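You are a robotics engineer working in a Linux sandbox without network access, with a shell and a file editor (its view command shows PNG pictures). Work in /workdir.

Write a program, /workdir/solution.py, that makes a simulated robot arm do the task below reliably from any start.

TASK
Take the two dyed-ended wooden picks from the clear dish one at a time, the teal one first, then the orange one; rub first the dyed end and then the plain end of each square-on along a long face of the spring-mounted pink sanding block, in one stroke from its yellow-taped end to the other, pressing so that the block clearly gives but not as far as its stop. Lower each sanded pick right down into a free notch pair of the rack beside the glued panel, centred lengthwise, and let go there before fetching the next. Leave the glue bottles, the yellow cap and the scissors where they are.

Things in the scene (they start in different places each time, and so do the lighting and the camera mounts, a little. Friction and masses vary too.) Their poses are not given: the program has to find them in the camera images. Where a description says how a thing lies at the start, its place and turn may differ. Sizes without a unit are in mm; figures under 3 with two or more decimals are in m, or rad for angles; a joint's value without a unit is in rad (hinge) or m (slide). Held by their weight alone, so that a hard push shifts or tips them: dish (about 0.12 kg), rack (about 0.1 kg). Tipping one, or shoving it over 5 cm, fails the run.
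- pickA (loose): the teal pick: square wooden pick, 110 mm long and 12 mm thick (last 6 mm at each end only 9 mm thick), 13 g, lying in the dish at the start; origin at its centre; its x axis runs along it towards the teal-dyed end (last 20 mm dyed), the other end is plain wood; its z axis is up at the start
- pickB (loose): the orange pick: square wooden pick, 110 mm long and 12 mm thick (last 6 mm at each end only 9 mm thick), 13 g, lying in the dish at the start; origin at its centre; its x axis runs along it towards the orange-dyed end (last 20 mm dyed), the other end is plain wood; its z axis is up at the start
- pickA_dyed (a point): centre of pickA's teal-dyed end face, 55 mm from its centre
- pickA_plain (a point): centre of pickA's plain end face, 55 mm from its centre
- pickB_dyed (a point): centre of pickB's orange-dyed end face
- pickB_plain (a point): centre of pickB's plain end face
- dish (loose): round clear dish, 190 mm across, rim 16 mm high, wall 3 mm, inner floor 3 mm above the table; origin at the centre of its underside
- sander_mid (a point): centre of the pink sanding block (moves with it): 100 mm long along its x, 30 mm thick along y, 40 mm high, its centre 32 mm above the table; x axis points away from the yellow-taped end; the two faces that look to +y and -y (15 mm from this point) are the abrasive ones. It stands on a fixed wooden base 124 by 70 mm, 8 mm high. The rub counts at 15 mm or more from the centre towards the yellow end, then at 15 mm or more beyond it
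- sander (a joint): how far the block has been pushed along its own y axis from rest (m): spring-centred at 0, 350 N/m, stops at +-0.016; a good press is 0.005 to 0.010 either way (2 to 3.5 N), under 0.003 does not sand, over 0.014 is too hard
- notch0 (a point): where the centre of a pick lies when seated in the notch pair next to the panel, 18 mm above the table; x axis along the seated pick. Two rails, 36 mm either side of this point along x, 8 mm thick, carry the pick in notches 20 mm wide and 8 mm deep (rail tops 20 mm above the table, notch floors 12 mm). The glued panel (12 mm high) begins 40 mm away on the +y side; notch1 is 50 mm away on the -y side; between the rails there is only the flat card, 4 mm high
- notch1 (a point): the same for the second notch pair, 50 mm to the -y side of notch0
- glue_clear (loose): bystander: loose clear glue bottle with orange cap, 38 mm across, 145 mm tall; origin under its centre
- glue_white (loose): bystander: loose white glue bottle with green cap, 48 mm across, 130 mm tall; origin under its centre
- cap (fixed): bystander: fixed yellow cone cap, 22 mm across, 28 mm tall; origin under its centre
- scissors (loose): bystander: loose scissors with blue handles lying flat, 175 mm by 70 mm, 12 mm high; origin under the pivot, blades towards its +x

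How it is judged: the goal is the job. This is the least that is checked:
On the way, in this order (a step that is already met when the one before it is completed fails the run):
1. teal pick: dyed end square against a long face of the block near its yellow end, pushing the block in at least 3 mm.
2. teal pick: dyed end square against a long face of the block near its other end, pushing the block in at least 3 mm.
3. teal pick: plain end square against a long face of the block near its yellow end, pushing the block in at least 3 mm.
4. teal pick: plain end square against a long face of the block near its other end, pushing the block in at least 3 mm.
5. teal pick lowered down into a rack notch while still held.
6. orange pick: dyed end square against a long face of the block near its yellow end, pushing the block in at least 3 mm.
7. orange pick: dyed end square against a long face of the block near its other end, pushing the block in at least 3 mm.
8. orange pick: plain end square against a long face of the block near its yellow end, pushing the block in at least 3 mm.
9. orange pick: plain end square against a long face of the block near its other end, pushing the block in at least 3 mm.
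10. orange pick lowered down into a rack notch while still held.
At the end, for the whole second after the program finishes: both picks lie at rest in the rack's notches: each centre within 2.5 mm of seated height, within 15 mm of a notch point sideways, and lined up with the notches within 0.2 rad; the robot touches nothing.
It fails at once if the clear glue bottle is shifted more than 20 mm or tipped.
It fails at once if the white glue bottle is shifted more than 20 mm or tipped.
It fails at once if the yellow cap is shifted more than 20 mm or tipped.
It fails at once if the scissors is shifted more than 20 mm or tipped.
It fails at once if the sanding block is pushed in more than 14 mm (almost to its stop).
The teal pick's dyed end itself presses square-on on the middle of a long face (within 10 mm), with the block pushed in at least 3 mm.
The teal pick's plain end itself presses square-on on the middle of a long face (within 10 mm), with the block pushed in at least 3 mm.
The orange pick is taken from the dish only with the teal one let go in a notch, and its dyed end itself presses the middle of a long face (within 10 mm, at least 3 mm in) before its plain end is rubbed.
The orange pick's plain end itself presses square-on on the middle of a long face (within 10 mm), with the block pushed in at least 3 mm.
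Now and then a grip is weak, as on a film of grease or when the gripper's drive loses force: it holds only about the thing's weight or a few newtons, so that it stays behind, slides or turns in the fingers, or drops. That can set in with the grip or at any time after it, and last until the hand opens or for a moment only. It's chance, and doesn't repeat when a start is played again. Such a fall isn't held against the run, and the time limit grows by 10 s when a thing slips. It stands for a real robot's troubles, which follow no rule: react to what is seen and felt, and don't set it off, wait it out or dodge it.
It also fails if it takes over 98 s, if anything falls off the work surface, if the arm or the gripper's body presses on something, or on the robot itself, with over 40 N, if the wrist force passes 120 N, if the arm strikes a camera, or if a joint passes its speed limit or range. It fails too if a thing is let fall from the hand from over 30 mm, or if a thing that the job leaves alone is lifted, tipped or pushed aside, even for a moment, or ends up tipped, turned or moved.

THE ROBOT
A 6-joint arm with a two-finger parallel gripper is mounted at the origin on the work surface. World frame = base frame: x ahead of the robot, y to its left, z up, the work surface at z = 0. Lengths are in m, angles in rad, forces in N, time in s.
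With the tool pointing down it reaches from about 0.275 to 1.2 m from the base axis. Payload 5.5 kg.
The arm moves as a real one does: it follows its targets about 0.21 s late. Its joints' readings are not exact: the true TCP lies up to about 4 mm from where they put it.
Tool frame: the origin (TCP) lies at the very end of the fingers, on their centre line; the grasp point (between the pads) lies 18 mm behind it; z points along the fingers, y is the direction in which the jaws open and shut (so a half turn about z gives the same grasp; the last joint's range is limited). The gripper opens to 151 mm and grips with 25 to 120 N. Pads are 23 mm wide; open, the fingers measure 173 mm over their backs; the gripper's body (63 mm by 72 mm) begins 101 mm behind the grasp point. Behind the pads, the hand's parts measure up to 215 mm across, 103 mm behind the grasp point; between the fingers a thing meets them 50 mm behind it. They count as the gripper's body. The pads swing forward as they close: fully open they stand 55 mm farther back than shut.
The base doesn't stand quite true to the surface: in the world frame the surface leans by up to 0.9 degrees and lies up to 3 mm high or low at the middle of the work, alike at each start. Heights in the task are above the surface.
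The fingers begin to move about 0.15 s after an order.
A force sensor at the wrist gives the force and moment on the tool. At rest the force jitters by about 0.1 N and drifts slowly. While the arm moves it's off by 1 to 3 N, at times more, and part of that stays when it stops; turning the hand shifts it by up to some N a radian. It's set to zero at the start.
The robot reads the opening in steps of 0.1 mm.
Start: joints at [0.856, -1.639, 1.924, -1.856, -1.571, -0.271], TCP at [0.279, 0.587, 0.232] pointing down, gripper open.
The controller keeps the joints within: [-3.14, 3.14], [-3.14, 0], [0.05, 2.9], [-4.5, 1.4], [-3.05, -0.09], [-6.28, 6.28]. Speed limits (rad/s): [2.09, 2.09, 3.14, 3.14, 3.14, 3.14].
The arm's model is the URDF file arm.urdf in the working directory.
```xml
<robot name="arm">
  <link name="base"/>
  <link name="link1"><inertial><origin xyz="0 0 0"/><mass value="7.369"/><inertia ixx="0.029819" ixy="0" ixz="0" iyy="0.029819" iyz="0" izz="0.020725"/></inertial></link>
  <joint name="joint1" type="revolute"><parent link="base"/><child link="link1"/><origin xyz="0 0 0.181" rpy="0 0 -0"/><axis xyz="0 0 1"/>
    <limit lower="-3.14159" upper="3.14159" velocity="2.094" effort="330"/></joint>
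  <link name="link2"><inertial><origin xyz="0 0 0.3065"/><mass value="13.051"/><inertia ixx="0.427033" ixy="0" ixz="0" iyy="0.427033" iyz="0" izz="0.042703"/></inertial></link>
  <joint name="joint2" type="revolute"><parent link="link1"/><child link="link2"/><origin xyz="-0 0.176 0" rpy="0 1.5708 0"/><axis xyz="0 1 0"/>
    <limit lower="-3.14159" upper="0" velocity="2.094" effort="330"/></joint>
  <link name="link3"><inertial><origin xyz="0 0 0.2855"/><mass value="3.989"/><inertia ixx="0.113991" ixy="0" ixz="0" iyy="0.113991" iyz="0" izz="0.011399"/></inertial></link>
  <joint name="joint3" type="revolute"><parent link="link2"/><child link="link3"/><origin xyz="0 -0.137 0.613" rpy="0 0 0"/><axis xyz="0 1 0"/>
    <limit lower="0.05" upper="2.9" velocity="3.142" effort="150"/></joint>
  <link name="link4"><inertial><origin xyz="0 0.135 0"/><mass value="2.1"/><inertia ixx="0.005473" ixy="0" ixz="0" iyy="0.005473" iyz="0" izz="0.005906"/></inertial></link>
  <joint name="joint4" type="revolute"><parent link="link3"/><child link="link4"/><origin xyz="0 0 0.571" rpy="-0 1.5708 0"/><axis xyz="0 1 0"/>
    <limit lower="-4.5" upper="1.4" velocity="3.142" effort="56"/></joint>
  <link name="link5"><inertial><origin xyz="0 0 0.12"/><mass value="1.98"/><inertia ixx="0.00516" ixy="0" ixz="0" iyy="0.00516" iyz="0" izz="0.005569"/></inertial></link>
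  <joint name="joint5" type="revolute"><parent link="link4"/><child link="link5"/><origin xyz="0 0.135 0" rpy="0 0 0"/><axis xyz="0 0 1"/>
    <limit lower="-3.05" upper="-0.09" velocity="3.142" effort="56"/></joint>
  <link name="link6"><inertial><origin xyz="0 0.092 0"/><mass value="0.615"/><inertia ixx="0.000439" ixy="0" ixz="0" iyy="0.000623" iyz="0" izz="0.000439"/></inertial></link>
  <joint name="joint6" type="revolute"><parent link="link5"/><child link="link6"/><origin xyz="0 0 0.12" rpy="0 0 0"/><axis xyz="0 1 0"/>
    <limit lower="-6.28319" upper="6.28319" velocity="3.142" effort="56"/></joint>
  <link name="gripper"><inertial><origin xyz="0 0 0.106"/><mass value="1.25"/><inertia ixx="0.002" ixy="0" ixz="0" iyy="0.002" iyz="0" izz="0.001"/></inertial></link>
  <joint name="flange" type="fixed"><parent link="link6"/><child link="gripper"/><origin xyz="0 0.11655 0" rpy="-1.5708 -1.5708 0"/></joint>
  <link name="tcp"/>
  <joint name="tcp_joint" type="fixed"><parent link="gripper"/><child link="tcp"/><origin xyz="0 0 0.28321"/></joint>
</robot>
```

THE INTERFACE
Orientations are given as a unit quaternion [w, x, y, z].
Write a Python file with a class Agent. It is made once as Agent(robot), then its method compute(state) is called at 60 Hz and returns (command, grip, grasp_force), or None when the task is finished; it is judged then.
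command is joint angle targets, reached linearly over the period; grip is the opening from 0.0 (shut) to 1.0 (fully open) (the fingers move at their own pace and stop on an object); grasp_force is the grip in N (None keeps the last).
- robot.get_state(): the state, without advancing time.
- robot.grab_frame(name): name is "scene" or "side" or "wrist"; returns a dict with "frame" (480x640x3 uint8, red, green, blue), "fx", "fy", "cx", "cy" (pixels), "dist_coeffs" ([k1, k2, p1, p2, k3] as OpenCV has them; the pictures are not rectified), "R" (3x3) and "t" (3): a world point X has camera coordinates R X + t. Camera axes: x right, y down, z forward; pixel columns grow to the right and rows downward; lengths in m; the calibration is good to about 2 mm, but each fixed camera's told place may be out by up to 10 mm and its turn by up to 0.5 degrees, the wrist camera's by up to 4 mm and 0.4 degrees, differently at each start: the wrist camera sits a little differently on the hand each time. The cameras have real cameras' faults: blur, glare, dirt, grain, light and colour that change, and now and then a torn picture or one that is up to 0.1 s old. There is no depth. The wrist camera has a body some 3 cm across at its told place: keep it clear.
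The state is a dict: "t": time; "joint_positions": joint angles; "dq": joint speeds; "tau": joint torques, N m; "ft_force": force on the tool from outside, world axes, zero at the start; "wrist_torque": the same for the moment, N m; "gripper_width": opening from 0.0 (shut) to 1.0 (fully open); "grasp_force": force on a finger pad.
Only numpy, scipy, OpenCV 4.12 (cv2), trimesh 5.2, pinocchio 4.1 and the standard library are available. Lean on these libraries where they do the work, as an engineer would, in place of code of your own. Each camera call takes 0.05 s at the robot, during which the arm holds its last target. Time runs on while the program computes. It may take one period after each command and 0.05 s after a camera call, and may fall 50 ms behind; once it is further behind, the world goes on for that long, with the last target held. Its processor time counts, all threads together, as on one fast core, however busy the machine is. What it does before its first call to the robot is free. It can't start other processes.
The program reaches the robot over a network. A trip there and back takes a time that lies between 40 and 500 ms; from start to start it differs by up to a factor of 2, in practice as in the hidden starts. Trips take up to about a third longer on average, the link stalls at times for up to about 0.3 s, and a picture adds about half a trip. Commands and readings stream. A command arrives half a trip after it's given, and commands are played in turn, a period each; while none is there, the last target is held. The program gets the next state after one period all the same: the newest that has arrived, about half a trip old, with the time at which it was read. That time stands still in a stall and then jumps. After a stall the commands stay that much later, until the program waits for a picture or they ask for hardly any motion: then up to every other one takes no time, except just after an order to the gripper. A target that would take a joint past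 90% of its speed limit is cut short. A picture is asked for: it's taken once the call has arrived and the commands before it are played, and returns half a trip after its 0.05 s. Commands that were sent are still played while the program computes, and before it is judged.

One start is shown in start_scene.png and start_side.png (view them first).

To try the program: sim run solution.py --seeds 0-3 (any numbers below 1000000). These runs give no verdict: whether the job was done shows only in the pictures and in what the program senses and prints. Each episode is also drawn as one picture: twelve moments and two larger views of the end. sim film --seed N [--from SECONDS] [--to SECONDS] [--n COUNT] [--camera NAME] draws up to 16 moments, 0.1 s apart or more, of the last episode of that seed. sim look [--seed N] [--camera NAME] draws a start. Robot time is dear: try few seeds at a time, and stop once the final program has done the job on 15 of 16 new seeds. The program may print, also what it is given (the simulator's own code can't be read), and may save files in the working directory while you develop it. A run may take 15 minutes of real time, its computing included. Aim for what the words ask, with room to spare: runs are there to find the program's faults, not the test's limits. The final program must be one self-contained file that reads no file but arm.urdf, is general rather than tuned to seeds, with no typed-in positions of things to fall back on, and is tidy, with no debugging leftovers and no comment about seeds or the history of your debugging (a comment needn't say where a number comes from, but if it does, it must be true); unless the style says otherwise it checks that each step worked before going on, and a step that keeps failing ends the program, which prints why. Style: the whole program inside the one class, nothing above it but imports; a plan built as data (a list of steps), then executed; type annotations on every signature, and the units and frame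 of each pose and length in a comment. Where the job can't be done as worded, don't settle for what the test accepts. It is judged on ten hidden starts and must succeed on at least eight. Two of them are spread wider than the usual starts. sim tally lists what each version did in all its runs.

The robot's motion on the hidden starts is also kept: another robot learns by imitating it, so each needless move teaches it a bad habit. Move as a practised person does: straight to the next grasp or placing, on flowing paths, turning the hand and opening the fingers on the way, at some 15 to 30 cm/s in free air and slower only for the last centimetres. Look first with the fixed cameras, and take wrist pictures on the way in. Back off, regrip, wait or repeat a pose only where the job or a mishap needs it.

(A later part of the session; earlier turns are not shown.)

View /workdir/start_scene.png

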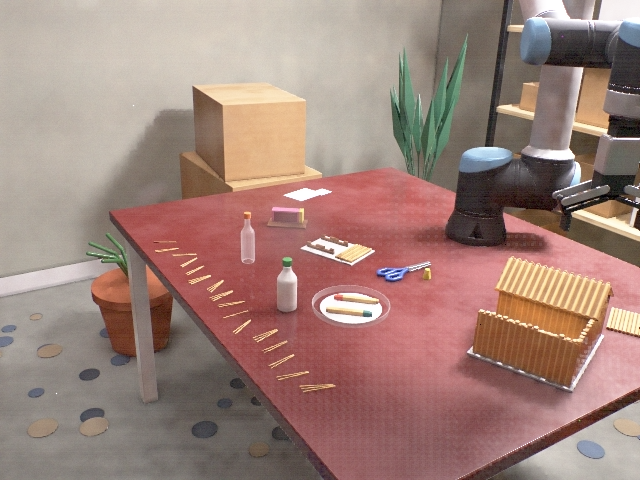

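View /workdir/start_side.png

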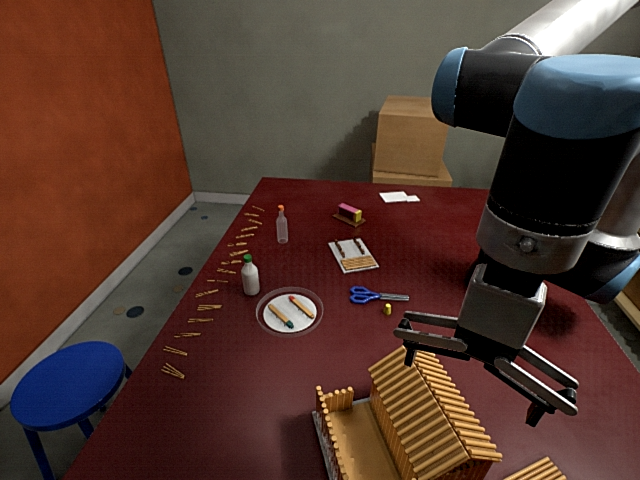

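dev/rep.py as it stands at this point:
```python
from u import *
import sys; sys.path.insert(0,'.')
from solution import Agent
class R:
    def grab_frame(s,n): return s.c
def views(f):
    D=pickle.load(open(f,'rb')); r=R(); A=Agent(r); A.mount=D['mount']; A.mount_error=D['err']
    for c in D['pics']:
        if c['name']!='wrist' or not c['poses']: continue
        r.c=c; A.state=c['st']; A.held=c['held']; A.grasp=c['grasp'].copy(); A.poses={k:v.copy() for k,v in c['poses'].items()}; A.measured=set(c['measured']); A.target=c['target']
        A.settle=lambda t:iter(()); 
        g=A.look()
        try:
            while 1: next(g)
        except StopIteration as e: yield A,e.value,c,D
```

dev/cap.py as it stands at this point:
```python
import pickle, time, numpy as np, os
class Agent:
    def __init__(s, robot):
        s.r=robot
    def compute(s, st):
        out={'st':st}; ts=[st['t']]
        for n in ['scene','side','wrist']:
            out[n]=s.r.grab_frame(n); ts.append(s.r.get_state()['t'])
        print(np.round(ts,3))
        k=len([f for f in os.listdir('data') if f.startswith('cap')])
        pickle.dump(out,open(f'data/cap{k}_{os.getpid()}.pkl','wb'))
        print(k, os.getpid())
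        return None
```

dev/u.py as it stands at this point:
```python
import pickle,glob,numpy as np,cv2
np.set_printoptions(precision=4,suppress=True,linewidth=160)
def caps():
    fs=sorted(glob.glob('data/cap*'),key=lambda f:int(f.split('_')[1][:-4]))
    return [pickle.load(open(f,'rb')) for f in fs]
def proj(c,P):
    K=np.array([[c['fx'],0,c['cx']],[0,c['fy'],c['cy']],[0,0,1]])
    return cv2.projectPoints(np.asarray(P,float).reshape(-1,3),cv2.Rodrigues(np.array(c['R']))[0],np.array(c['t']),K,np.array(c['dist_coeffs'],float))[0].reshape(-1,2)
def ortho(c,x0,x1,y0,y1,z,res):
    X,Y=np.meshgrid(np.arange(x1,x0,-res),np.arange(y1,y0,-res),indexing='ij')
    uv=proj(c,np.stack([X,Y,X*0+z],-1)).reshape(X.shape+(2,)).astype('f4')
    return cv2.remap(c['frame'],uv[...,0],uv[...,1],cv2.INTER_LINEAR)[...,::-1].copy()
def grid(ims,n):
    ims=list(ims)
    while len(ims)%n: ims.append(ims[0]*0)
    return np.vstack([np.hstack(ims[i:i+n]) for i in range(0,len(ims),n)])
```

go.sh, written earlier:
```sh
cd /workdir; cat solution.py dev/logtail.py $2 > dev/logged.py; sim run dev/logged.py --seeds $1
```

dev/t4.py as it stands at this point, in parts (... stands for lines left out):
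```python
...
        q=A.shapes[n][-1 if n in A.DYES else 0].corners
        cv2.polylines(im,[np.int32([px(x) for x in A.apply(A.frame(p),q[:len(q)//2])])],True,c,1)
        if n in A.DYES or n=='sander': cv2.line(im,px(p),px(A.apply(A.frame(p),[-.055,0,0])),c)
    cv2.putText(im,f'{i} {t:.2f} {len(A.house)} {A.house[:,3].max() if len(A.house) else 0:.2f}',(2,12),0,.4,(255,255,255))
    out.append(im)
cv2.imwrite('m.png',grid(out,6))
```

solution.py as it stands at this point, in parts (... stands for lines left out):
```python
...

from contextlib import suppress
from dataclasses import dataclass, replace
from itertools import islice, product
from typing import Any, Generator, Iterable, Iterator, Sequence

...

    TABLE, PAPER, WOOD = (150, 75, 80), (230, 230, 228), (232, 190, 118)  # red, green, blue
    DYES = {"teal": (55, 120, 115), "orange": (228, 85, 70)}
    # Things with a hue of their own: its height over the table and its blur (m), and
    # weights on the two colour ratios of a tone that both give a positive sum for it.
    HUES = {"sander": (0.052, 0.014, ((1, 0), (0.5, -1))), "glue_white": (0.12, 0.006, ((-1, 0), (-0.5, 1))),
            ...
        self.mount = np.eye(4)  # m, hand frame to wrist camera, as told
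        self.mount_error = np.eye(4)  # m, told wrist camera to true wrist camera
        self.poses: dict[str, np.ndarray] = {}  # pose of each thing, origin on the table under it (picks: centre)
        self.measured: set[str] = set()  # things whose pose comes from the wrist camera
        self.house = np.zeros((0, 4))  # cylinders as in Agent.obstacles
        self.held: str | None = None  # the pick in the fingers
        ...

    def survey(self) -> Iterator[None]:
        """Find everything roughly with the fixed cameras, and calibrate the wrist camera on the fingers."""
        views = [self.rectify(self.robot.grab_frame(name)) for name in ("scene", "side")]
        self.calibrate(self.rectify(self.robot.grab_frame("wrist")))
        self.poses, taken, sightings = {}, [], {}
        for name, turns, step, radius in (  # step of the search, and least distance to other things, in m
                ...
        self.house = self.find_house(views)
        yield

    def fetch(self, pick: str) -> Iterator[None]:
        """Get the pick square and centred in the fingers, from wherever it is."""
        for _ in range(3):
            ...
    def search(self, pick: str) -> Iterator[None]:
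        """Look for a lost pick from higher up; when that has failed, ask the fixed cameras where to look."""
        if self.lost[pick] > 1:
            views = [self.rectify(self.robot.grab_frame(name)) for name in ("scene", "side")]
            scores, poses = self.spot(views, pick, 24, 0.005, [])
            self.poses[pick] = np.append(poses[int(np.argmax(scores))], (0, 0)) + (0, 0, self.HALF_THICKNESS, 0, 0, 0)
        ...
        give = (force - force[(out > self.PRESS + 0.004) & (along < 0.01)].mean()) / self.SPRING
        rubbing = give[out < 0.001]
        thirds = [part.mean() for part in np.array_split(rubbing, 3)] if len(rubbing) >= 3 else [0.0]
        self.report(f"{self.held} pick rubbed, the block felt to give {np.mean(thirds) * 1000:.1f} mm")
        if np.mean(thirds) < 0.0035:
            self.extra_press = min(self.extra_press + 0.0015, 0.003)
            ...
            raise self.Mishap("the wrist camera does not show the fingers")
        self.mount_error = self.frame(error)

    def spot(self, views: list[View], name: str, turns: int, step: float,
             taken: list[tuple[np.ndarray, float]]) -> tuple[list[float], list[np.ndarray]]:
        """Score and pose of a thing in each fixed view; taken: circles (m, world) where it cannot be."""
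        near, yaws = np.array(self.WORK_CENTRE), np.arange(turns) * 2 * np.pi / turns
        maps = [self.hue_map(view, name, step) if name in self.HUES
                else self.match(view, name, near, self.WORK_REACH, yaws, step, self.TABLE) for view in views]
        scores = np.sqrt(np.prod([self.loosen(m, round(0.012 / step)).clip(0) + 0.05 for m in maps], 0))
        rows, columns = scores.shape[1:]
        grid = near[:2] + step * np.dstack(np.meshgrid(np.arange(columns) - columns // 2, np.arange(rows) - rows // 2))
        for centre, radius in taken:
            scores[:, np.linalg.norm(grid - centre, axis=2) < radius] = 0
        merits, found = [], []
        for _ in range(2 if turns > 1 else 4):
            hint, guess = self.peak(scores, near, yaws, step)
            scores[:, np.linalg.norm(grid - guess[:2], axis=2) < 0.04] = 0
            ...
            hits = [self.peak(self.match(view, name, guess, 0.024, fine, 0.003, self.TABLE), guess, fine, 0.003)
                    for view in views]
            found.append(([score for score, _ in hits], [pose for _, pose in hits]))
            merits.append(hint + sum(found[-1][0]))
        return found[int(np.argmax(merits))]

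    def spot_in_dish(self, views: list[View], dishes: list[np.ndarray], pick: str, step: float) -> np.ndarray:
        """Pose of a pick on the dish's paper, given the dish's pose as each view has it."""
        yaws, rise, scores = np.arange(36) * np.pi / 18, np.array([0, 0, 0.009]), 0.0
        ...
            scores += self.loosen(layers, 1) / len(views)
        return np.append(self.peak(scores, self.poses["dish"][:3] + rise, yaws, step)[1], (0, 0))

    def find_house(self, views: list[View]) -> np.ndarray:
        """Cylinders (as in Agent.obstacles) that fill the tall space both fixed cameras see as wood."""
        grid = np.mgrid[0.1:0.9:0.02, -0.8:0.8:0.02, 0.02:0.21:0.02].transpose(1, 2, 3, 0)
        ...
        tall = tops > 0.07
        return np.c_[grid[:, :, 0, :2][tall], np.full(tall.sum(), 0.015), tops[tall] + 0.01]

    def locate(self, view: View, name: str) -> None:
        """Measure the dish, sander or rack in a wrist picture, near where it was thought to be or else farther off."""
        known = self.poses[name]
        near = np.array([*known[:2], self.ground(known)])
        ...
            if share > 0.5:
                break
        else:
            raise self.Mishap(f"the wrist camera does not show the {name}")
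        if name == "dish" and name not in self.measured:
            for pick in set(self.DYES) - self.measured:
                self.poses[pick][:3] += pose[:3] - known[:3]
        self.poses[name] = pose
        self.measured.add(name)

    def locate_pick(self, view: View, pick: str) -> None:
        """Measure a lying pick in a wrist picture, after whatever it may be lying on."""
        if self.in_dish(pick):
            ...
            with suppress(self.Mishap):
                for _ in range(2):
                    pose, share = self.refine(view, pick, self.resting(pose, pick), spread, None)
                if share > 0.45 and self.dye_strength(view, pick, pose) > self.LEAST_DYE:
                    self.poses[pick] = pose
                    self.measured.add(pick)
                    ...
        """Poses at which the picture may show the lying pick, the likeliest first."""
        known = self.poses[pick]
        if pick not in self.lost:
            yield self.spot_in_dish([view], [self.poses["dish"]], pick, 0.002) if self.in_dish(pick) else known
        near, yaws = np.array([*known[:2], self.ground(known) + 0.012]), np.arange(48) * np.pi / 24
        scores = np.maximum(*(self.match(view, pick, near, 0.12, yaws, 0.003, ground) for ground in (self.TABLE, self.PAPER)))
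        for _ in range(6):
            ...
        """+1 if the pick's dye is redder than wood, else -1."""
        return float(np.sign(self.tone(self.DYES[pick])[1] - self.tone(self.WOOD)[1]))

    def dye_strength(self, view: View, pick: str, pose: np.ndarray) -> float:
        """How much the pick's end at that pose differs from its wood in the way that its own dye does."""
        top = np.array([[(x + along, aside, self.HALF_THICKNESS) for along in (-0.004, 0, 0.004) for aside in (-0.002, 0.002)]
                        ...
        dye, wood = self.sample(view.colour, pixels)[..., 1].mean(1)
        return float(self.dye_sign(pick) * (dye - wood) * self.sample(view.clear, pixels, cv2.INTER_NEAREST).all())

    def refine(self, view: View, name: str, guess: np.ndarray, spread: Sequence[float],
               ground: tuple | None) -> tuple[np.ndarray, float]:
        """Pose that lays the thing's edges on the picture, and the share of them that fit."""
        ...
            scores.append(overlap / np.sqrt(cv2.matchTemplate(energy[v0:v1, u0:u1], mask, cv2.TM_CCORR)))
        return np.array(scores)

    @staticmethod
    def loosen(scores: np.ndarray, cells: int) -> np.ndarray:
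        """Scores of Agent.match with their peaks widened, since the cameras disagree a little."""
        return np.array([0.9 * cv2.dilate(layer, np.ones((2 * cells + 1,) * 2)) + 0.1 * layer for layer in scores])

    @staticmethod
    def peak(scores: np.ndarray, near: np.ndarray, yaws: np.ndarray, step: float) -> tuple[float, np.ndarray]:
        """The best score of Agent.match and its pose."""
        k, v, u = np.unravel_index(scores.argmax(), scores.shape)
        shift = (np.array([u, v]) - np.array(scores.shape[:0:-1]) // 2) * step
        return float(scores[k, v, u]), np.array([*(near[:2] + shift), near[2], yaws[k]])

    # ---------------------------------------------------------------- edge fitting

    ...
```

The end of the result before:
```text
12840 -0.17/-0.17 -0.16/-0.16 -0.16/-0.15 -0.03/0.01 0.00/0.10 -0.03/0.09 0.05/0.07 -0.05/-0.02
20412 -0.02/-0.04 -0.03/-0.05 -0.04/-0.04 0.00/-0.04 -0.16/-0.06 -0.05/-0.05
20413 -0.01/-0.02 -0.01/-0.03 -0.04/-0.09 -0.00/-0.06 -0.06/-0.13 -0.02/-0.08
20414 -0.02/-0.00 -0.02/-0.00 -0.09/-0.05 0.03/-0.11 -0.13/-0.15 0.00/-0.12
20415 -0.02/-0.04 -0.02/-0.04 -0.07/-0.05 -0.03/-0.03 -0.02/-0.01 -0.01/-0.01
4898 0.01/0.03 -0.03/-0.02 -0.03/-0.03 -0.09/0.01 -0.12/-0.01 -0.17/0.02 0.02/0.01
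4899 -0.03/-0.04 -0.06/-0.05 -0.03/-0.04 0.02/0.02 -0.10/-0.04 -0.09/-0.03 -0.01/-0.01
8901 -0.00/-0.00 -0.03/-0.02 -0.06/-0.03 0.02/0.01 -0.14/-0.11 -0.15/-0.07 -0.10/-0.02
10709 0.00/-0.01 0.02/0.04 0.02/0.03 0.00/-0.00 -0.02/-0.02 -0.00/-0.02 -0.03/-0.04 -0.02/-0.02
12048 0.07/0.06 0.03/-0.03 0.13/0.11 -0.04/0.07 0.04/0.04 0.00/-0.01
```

```bash
cd /workdir; bash dev/go.sh 100-107 | grep -v -e drawn -e printed | sed 's/peaks.*limit)//; s/pick rubbed, the block felt to give/rub/; s/ and \(.*\) across its notches/ \1/' | cut -c1-170
```

```text
seed 100: ran (48.45 s, 1.33 s of it while the program computed)
  : {'wrist_N': 16.97, 'joint_speed': 0.49}
     12.6 s: teal rub 6.6 mm   | d1.00 T1.00 O0.79! hop g[-0.5 p0.01 w9.3/9.3] s0.95
     16.9 s: teal rub 8.4 mm   | g[0.2 p-0.03 w9.3/9.3]
     22.8 s: teal pick seated, +0.3 mm along +0.2 mm   | g[-0.4 p-0.00 w9.3/9.3] r0.89 T0.99
     28.0 s: sand orange dyed: the pick is not in the fingers   | d0.99 O0.92 hop
     35.7 s: orange rub 6.4 mm   | d1.00 O0.91 hop g[-1.3 p-0.04 w9.4/9.4] s0.98
     40.0 s: orange rub 7.4 mm   | g[-1.6 p-0.02 w9.4/9.4]
     46.9 s: orange pick seated, +0.4 mm along -0.6 mm   | g[-1.6 p-0.02 w9.4/9.4] r0.87 O0.97
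     46.9 s: both picks are sanded and lie in the rack   |
    log data/run14851.pkl
seed 101: ran (48.89 s, 1.35 s of it while the program computed)
  : {'wrist_N': 11.71, 'joint_speed': 0.67}
      5.2 s: fetch teal: the teal pick lies otherwise than expected   | d1.00 T0.78
      6.4 s: fetch teal: the teal pick lies otherwise than expected   | d1.00 T0.93
     16.1 s: teal rub 7.6 mm   | d1.00 T0.99 O0.93 TURN g[-1.0 p-0.01 w9.3/9.3] s0.97
     21.1 s: teal rub 6.0 mm   | g[0.2 p-0.07 w9.3/9.3]
     27.3 s: teal pick seated, +0.3 mm along +0.2 mm   | g[-0.8 p-0.02 w9.3/9.3] r0.90 T0.97
     36.0 s: orange rub 8.6 mm   | d1.00 O1.00 TURN g[-1.4 p-0.01 w9.3/9.3] s0.98
     41.0 s: orange rub 5.8 mm   | g[-1.2 p-0.01 w9.3/9.3]
     47.3 s: orange pick seated, +0.1 mm along +0.2 mm   | g[-1.2 p-0.02 w9.3/9.3] r0.85 O0.92
     47.3 s: both picks are sanded and lie in the rack   |
    log data/run14852.pkl
seed 102: ran (13.82 s, 2.27 s of it while the program computed)
  : {'wrist_N': 9.87, 'joint_speed': 0.29}
      9.7 s: sand teal dyed: the wrist camera does not show the sander   | d0.99 T0.97 O0.89 hop g[0.7 p-0.06 w9.4/9.4]
     10.0 s: sand teal dyed: the wrist camera does not show the sander   | hop g[0.7 p-0.06 w9.4/9.4]
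     10.3 s: sand teal dyed: the wrist camera does not show the sander   | hop g[0.7 p-0.06 w9.4/9.4]
     10.7 s: sand teal dyed: the wrist camera does not show the sander   | hop g[0.7 p-0.06 w9.4/9.4]
     11.0 s: sand teal dyed: the wrist camera does not show the sander   | hop g[0.7 p-0.06 w9.4/9.4]
     11.3 s: sand teal dyed: the wrist camera does not show the sander   | hop g[0.7 p-0.06 w9.4/9.4]
     11.7 s: sand teal dyed: the wrist camera does not show the sander   | hop g[0.7 p-0.06 w9.4/9.4]
     12.1 s: sand teal dyed: the wrist camera does not show the sander   | hop g[0.7 p-0.06 w9.4/9.4]
     12.1 s: giving up, since 'sand teal dyed' has failed 8 times   |
    log data/run14853.pkl
seed 103: ran (44.46 s, 1.26 s of it while the program computed)
  : {'wrist_N': 10.52, 'joint_speed': 0.42}
     12.0 s: teal rub 6.8 mm   | d1.00 T1.00 O0.67! hop g[-0.2 p-0.01 w9.3/9.3] s0.95
     16.2 s: teal rub 8.5 mm   | g[0.2 p-0.04 w9.3/9.3]
     22.7 s: teal pick seated, +0.5 mm along -0.6 mm   | g[-0.1 p-0.01 w9.3/9.3] r0.95 T1.00
     32.2 s: orange rub 8.2 mm   | d1.00 O0.90 hop g[-1.4 p-0.01 w9.3/9.3] s1.00
     36.4 s: orange rub 8.3 mm   | g[-1.5 p0.00 w9.3/9.3]
     43.0 s: orange pick seated, +0.0 mm along +0.4 mm   | g[-1.3 p-0.02 w9.3/9.3] r0.92 O0.99
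     43.0 s: both picks are sanded and lie in the rack   |
    log data/run14855.pkl
seed 104: ran (43.38 s, 1.22 s of it while the program computed)
  : {'wrist_N': 10.81, 'joint_speed': 0.61}
     12.4 s: teal rub 6.5 mm   | d1.00 T0.99 O0.92 hop g[-0.7 p-0.00 w9.3/9.4] s0.99
     16.7 s: teal rub 6.2 mm   | g[-0.4 p-0.02 w9.3/9.4]
     21.9 s: teal pick seated, +0.5 mm along -0.5 mm   | g[-0.1 p-0.03 w9.3/9.4] r0.97 T0.96
     31.9 s: orange rub 7.9 mm   | d0.99 O0.93 hop g[0.0 p-0.03 w9.4/9.4] s0.99
     36.2 s: orange rub 6.5 mm   | g[-0.0 p-0.02 w9.4/9.4]
     41.8 s: orange pick seated, -0.0 mm along +0.5 mm   | g[0.1 p-0.03 w9.4/9.4] r0.90 O0.93
     41.8 s: both picks are sanded and lie in the rack   |
    log data/run17004.pkl
seed 105: ran (43.61 s, 1.21 s of it while the program computed)
  : {'wrist_N': 10.84, 'joint_speed': 0.65}
     12.0 s: teal rub 6.0 mm   | d1.00 T0.90 O0.94 TURN g[0.2 p-0.03 w9.3/9.3] s0.93
     17.1 s: teal rub 5.3 mm   | g[0.2 p-0.03 w9.3/9.3]
     22.2 s: teal pick seated, -0.2 mm along +0.4 mm   | g[0.2 p-0.03 w9.3/9.3] r0.85 T1.00
     32.1 s: orange rub 7.3 mm   | d1.00 O0.94 TURN g[0.4 p-0.03 w9.3/9.3] s0.90
     37.0 s: orange rub 6.4 mm   | g[0.4 p-0.02 w9.3/9.3]
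     42.1 s: orange pick seated, -0.4 mm along +0.4 mm   | g[0.8 p-0.06 w9.3/9.3] r0.86 O0.95
     42.1 s: both picks are sanded and lie in the rack   |
    log data/run19001.pkl
seed 106: ran (39.43 s, 1.22 s of it while the program computed)
  : {'wrist_N': 14.82, 'joint_speed': 0.32}
     10.1 s: teal rub 7.5 mm   | d1.00 T0.81 O0.96 hop g[-1.5 p-0.03 w9.4/9.4] s0.87
     14.3 s: teal rub 6.0 mm   | g[-1.4 p-0.02 w9.4/9.4]
     19.4 s: teal pick seated, +0.3 mm along +0.8 mm   | g[-1.5 p-0.01 w9.4/9.4] r0.89 T0.99
     28.1 s: orange rub 7.2 mm   | d1.00 O0.92 hop g[0.4 p-0.03 w9.3/9.3] s0.98
     32.4 s: orange rub 6.4 mm   | g[0.4 p-0.02 w9.3/9.3]
     38.0 s: orange pick seated, +0.7 mm along +0.8 mm   | g[-0.0 p0.01 w9.3/9.3] r0.83 O0.95
     38.0 s: both picks are sanded and lie in the rack   |
    log data/run19159.pkl
seed 107: ran (46.69 s, 1.23 s of it while the program computed)
  : {'wrist_N': 11.9, 'joint_speed': 0.69}
     12.0 s: teal rub 7.3 mm   | d1.00 T0.99 O0.57 TURN g[-0.9 p-0.03 w9.3/9.3] s0.92
     16.9 s: teal rub 8.4 mm   | g[-0.9 p-0.02 w9.3/9.3]
     22.8 s: teal pick seated, +0.3 mm along -1.5 mm   | g[-0.7 p-0.03 w9.3/9.3] r0.91 T1.00
     33.9 s: orange rub 7.2 mm   | d1.00 O0.87 TURN g[0.1 p-0.03 w9.3/9.3] s0.94
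     39.0 s: orange rub 6.1 mm   | g[-0.2 p-0.00 w9.3/9.3]
     45.1 s: orange pick seated, +0.4 mm along -1.3 mm   | g[0.2 p-0.04 w9.3/9.3] r0.92 O0.97
     45.1 s: both picks are sanded and lie in the rack   |
    log data/run19632.pkl
8 run
```

```bash
cd /workdir; cat > dev/show.py <<'E'
from rep import *
out=[]
for f,idx in eval(sys.argv[1]):
    D=pickle.load(open(f'data/run{f}.pkl','rb')); A=Agent(None); P=D['pics']
    print(f,{k:v[:4].round(3) for k,v in P[3]['poses'].items()},'\n',{k:v[:4].round(3) for k,v in D['poses'].items()})
    for i in idx:
        c=P[i]; v=A.rectify(c); im=cv2.undistort(c['frame'],v.K,np.array(c['dist_coeffs']))[...,::-1].copy(); sc=1;off=np.zeros(2)
        if c['name']=='wrist': v.T=D['err']@v.T
        else: sc=2; off=np.array([170,160]); im=cv2.resize(im[160:400,170:490],None,fx=2,fy=2)
        for n,p in (c['poses'] or P[3]['poses']).items():
            for part in A.shapes[n][-3:]:
                uv=(A.project(v,A.frame(p),part.corners)-off+.5)*sc
                cv2.polylines(im,[np.int32(uv[:len(uv)//2])],True,{'teal':(255,255,0),'orange':(0,0,255)}.get(n,(0,255,0)),1)
        out.append(im)
cv2.imwrite('m.png',grid(out,3))
E
python dev/show.py "[(14853,[0,1,4]),(14852,[0,1,3,4,5])]"
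```

View /workdir/m.png

```text
14853 {'rack': array([0.597, 0.054, 0.   , 0.067]), 'dish': array([ 0.554, -0.219,  0.   ,  0.   ]), 'sander': array([ 0.443, -0.008,  0.   ,  4.646]), 'glue_white': array([0.724, 0.103, 0.   , 0.   ]), 'glue_clear': array([ 0.713, -0.2  ,  0.   ,  0.   ]), 'cap': array([0.36 , 0.126, 0.   , 0.   ]), 'scissors': array([ 0.373, -0.065,  0.   ,  3.075]), 'teal': array([ 0.524, -0.216,  0.009,  5.236]), 'orange': array([ 0.593, -0.21 ,  0.009,  2.094])} 
 {'rack': array([0.597, 0.054, 0.   , 0.067]), 'dish': array([ 0.547, -0.22 , -0.001, -0.008]), 'sander': array([ 0.443, -0.008,  0.   ,  4.646]), 'glue_white': array([0.724, 0.103, 0.   , 0.   ]), 'glue_clear': array([ 0.713, -0.2  ,  0.   ,  0.   ]), 'cap': array([0.36 , 0.126, 0.   , 0.   ]), 'scissors': array([ 0.373, -0.065,  0.   ,  3.075]), 'teal': array([ 0.515, -0.22 ,  0.008,  5.151]), 'orange': array([ 0.583, -0.215,  0.008,  2.006])}
14852 {'rack': array([ 0.486, -0.199,  0.   ,  6.111]), 'dish': array([0.628, 0.001, 0.   , 0.   ]), 'sander': array([0.563, 0.362, 0.   , 0.262]), 'glue_white': array([0.757, 0.168, 0.   , 0.   ]), 'glue_clear': array([ 0.72 , -0.225,  0.   ,  0.   ]), 'cap': array([0.397, 0.108, 0.   , 0.   ]), 'scissors': array([ 0.399, -0.01 ,  0.   ,  3.491]), 'teal': array([0.61 , 0.019, 0.009, 4.014]), 'orange': array([0.61 , 0.019, 0.009, 0.873])} 
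 {'rack': array([ 0.484, -0.187,  0.001,  6.125]), 'dish': array([ 0.625,  0.014,  0.002, -0.001]), 'sander': array([0.56 , 0.373, 0.002, 0.292]), 'glue_white': array([0.757, 0.168, 0.   , 0.   ]), 'glue_clear': array([ 0.72 , -0.225,  0.   ,  0.   ]), 'cap': array([0.397, 0.108, 0.   , 0.   ]), 'scissors': array([ 0.399, -0.01 ,  0.   ,  3.491]), 'teal': array([ 0.484, -0.187,  0.019, -0.159]), 'orange': array([ 0.476, -0.237,  0.019, -0.155])}
```

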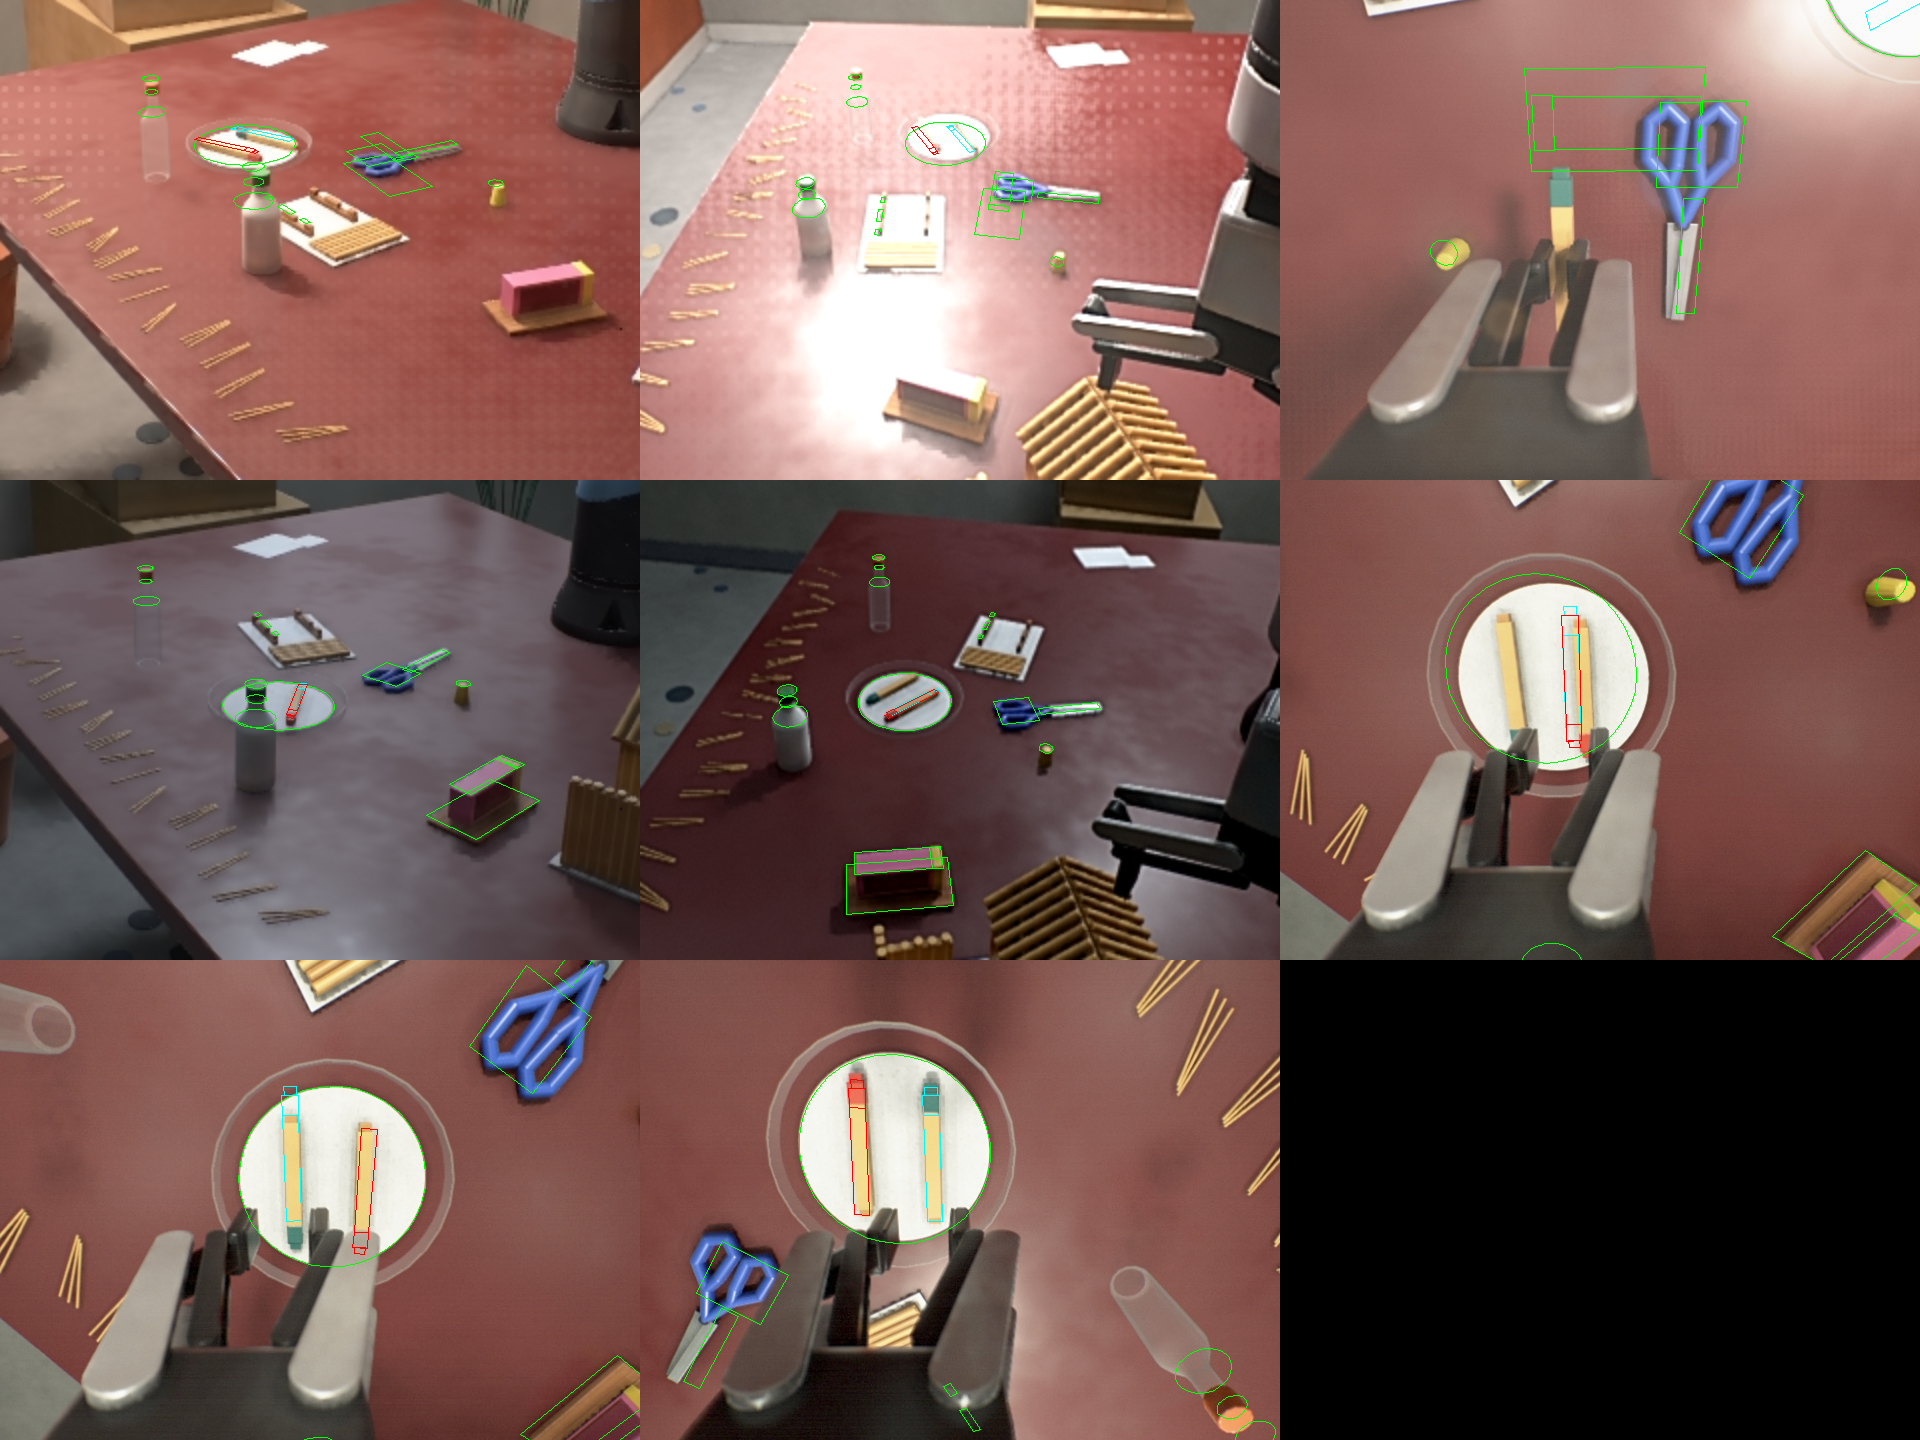

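```bash
cd /workdir; sim run dev/cap.py --seeds 48-79 >/dev/null; python - <<'E'
s=open('solution.py').read()
def R(a,b):
    global s
    assert s.count(a)==1,a
    s=s.replace(a,b)
def SEC(a,b,new):
    global s
    i=s.index(a); j=s.index(b,i); s=s[:i]+new+s[j:]
SEC('        views = [self.rectify(self.robot.grab_frame(name)) for name in ("scene", "side")]\n        self.calibrate','    def fetch(','''        self.overview = [self.rectify(self.robot.grab_frame(name)) for name in ("scene", "side")]
        self.calibrate(self.rectify(self.robot.grab_frame("wrist")))
        for name in self.SEARCH:
            self.sight(name)
        self.house = self.find_house(self.overview)
        yield

''')
R("    # Things with a hue of their own",'''    # For the fixed cameras, in order: yaws tried, step of the search (m), radius that the thing keeps to itself (m).
    SEARCH = {"rack": (24, 0.008, 0.07), "dish": (1, 0.006, 0.08), "scissors": (18, 0.008, 0.02),
              "sander": (24, 0.004, 0.055), "glue_white": (1, 0.004, 0.02), "glue_clear": (1, 0.004, 0.02),
              "cap": (1, 0.004, 0.015)}
    # Things with a hue of their own''')
R("        self.measured: set","        self.overview: list[Agent.View] = []  # the fixed cameras' pictures of the start\n        self.misses: dict[str, list[np.ndarray]] = {}  # m, world: where the wrist camera did not find each thing\n        self.measured: set")
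R("    def spot(self",'''    def sight(self, name: str) -> None:
        """Place a thing, and with the dish the picks, from the fixed cameras' pictures of the start."""
        turns, step, radius = self.SEARCH[name]
        taken = [(self.centre(other), radius + self.SEARCH[other][2])
                 for other in takewhile(name.__ne__, self.SEARCH)]
        taken += [(place, 0.08) for place in self.misses.get(name, [])]
        scores, sightings = self.spot(self.overview, name, turns, step, taken)
        self.poses[name] = np.append(np.average(sightings, 0, np.maximum(scores, 0.01) ** 2), (0, 0))
        if name == "dish":
            self.poses.update(self.spot_in_dish(self.overview, sightings, list(self.DYES), 0.003))

    def centre(self, name: str) -> np.ndarray:
        """The (x, y) in m, world, of the thing's bulk: for the scissors that is their handles."""
        return self.apply(self.frame(self.poses[name]), (-0.05 * (name == "scissors"), 0, 0))[:2]

    def spot(self''')
R("import islice, product","import islice, permutations, product, takewhile")
R("clip(0) + 0.05 for m in maps], 0))","clip(0) + 0.15 for m in maps], 0))")
R("for _ in range(2 if turns > 1 else 4):","for _ in range(2 if name in (\"rack\", \"scissors\") else 3):")
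R("merits.append(hint + sum(found[-1][0]))","merits.append(0.7 * hint + sum(found[-1][0]))")
SEC("    def spot_in_dish","    def find_house",'''    def spot_in_dish(self, views: list[View], dishes: list[np.ndarray], picks: list[str],
                     step: float) -> dict[str, np.ndarray]:
        """Poses of picks lying apart on the dish's paper, given the dish's pose in each view; step in m."""
        yaws, rise, scores = np.arange(36) * np.pi / 18, np.array([0, 0, 0.009]), dict.fromkeys(picks, 0.0)
        for view, dish in zip(views, dishes):
            paper = np.zeros_like(view.clear)
            rim = self.project(view, self.frame(dish), 0.94 * self.shapes["dish"][0].corners)
            cv2.fillConvexPoly(paper, cv2.convexHull(np.int32(rim.round())), 1)
            for pick in picks:
                layers = self.match(replace(view, clear=view.clear & paper), pick, dish[:3] + rise, 0.054, yaws, step, self.PAPER)
                scores[pick] += self.loosen(layers, 1)
        near, totals, choices = self.poses["dish"][:3] + rise, [], []
        for order in permutations(picks):
            free, total, poses = np.ones(scores[order[0]].shape[1:]), 0.0, {}
            for pick in order:
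                score, pose = self.peak(scores[pick] * free, near, yaws, step)
                local = self.apply(np.linalg.inv(self.frame(pose)), self.grid(free.shape, near, step))
                free[np.abs(local[..., 1]) < 0.018] = 0
                total, poses[pick] = total + score, np.append(pose, (0, 0))
            totals.append(total)
            choices.append(poses)
        return choices[int(np.argmax(totals))]

''')
SEC("        rows, columns = scores.shape[1:]","        for centre, radius in taken","        grid = self.grid(scores.shape[1:], near, step)[..., :2]\n")
R("    @staticmethod\n    def loosen",'''    @staticmethod
    def grid(shape: tuple[int, int], near: np.ndarray, step: float) -> np.ndarray:
        """The place (m, world) of each cell of a layer of Agent.match."""
        v, u = np.indices(shape)
        return near[:3] + step * np.dstack([u - shape[1] // 2, v - shape[0] // 2, np.zeros(shape)])

    @staticmethod
    def loosen''')
R("""            yield self.spot_in_dish([view], [self.poses["dish"]], pick, 0.002) if self.in_dish(pick) else known
""","""            on_paper = self.in_dish(pick)
            yield self.spot_in_dish([view], [self.poses["dish"]], [pick], 0.002)[pick] if on_paper else known
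""")
R("""        else:
            raise self.Mishap(f"the wrist camera does not show the {name}")
""","""        else:
            if name in self.measured:
                return
            self.misses.setdefault(name, []).append(known[:2])
            raise self.Mishap(f"the wrist camera does not show the {name}")
""")
R('''    def locate_pick(self''','''    def confirm(self, view: View, name: str) -> None:
        """As Agent.locate, for a thing that should be right here; if twice it is not, take the next best sighting."""
        try:
            self.locate(view, name)
        except self.Mishap:
            self.misses.setdefault(name, []).append(self.poses[name][:2])
            if len(self.misses[name]) % 2 == 0:
                self.sight(name)
            raise

    def locate_pick(self''')
R("            self.misses.setdefault(name, []).append(known[:2])\n","")
for n in ("sander","rack","dish"): R(f'self.locate(view, "{n}")',f'self.confirm(view, "{n}")')
R("self.dye_strength(view, pick, pose) > self.LEAST_DYE","self.dye_shows(view, pick, pose)")
SEC("    def dye_strength","    def refine(",'''    def dye_shows(self, view: View, pick: str, pose: np.ndarray) -> bool:
        """Whether the end of a pick at that pose differs from its wood as its own dye does, and from its surroundings."""
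        places = ((0.042, 0), (0.027, 0), (0.043, 0.013), (0.043, -0.013), (0.063, 0))  # m, pick frame
        patches = [[(x + dx, y + dy, self.HALF_THICKNESS) for dx in (-0.003, 0, 0.003) for dy in (-0.002, 0.002)]
                   for x, y in places]
        pixels = self.project(view, self.frame(pose), patches)
        dye, wood, *around = self.sample(view.colour, pixels).mean(1)
        apart = np.median(np.linalg.norm(around - dye, axis=1)) > 0.25 * np.linalg.norm(wood - dye)
        visible = self.sample(view.clear, pixels[:2], cv2.INTER_NEAREST).all()
        darker = dye[0] < wood[0]
        return bool(visible and apart and darker and self.dye_sign(pick) * (dye - wood)[1] > self.LEAST_DYE)

''')
R('''    def locate(self, view: View, name: str) -> None:
        """Measure the dish, sander or rack in a wrist picture, near where it was thought to be or else farther off."""''','''    def locate(self, view: View, name: str) -> None:
        """Measure the dish, sander or rack in a wrist picture; if it does not show, an earlier measurement stands."""''')
open('solution.py','w').write(s)
E
cat > dev/t4.py <<'E'
from u import *
import sys,time; sys.path.insert(0,'.')
from solution import Agent
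class R:
    def __init__(s,o): s.o=o
    def grab_frame(s,n): return s.o[n]
C=caps()
for f in (14851,14852,14853,14855,17004,19001,19159,19632):
    P=pickle.load(open(f'data/run{f}.pkl','rb'))['pics']; C.append(dict({c['name']:c for c in P[:3]},st=P[0]['st']))
out=[]
for i,o in enumerate(C):
    A=Agent(R(o)); t=time.process_time(); A.compute(o['st']); t=time.process_time()-t
    im=ortho(o['side'],.27,.93,-.5,.46,0,.004)
    px=lambda p:(int((.46-p[1])/.004),int((.93-p[0])/.004))
    for n,p in A.poses.items():
        c={'teal':(255,255,0),'orange':(0,0,255)}.get(n,(0,255,0))
        q=A.shapes[n][-1 if n in A.DYES else 0].corners
        cv2.polylines(im,[np.int32([px(x) for x in A.apply(A.frame(p),q[:len(q)//2])])],True,c,1)
        if n in A.DYES or n=='sander': cv2.line(im,px(p),px(A.apply(A.frame(p),[-.055,0,0])),c)
    cv2.putText(im,f'{i} {t:.2f}',(2,12),0,.4,(255,255,255))
    out.append(im)
cv2.imwrite('m.png',grid(out,8))
E
OMP_NUM_THREADS=1 python dev/t4.py
```

View /workdir/m.png

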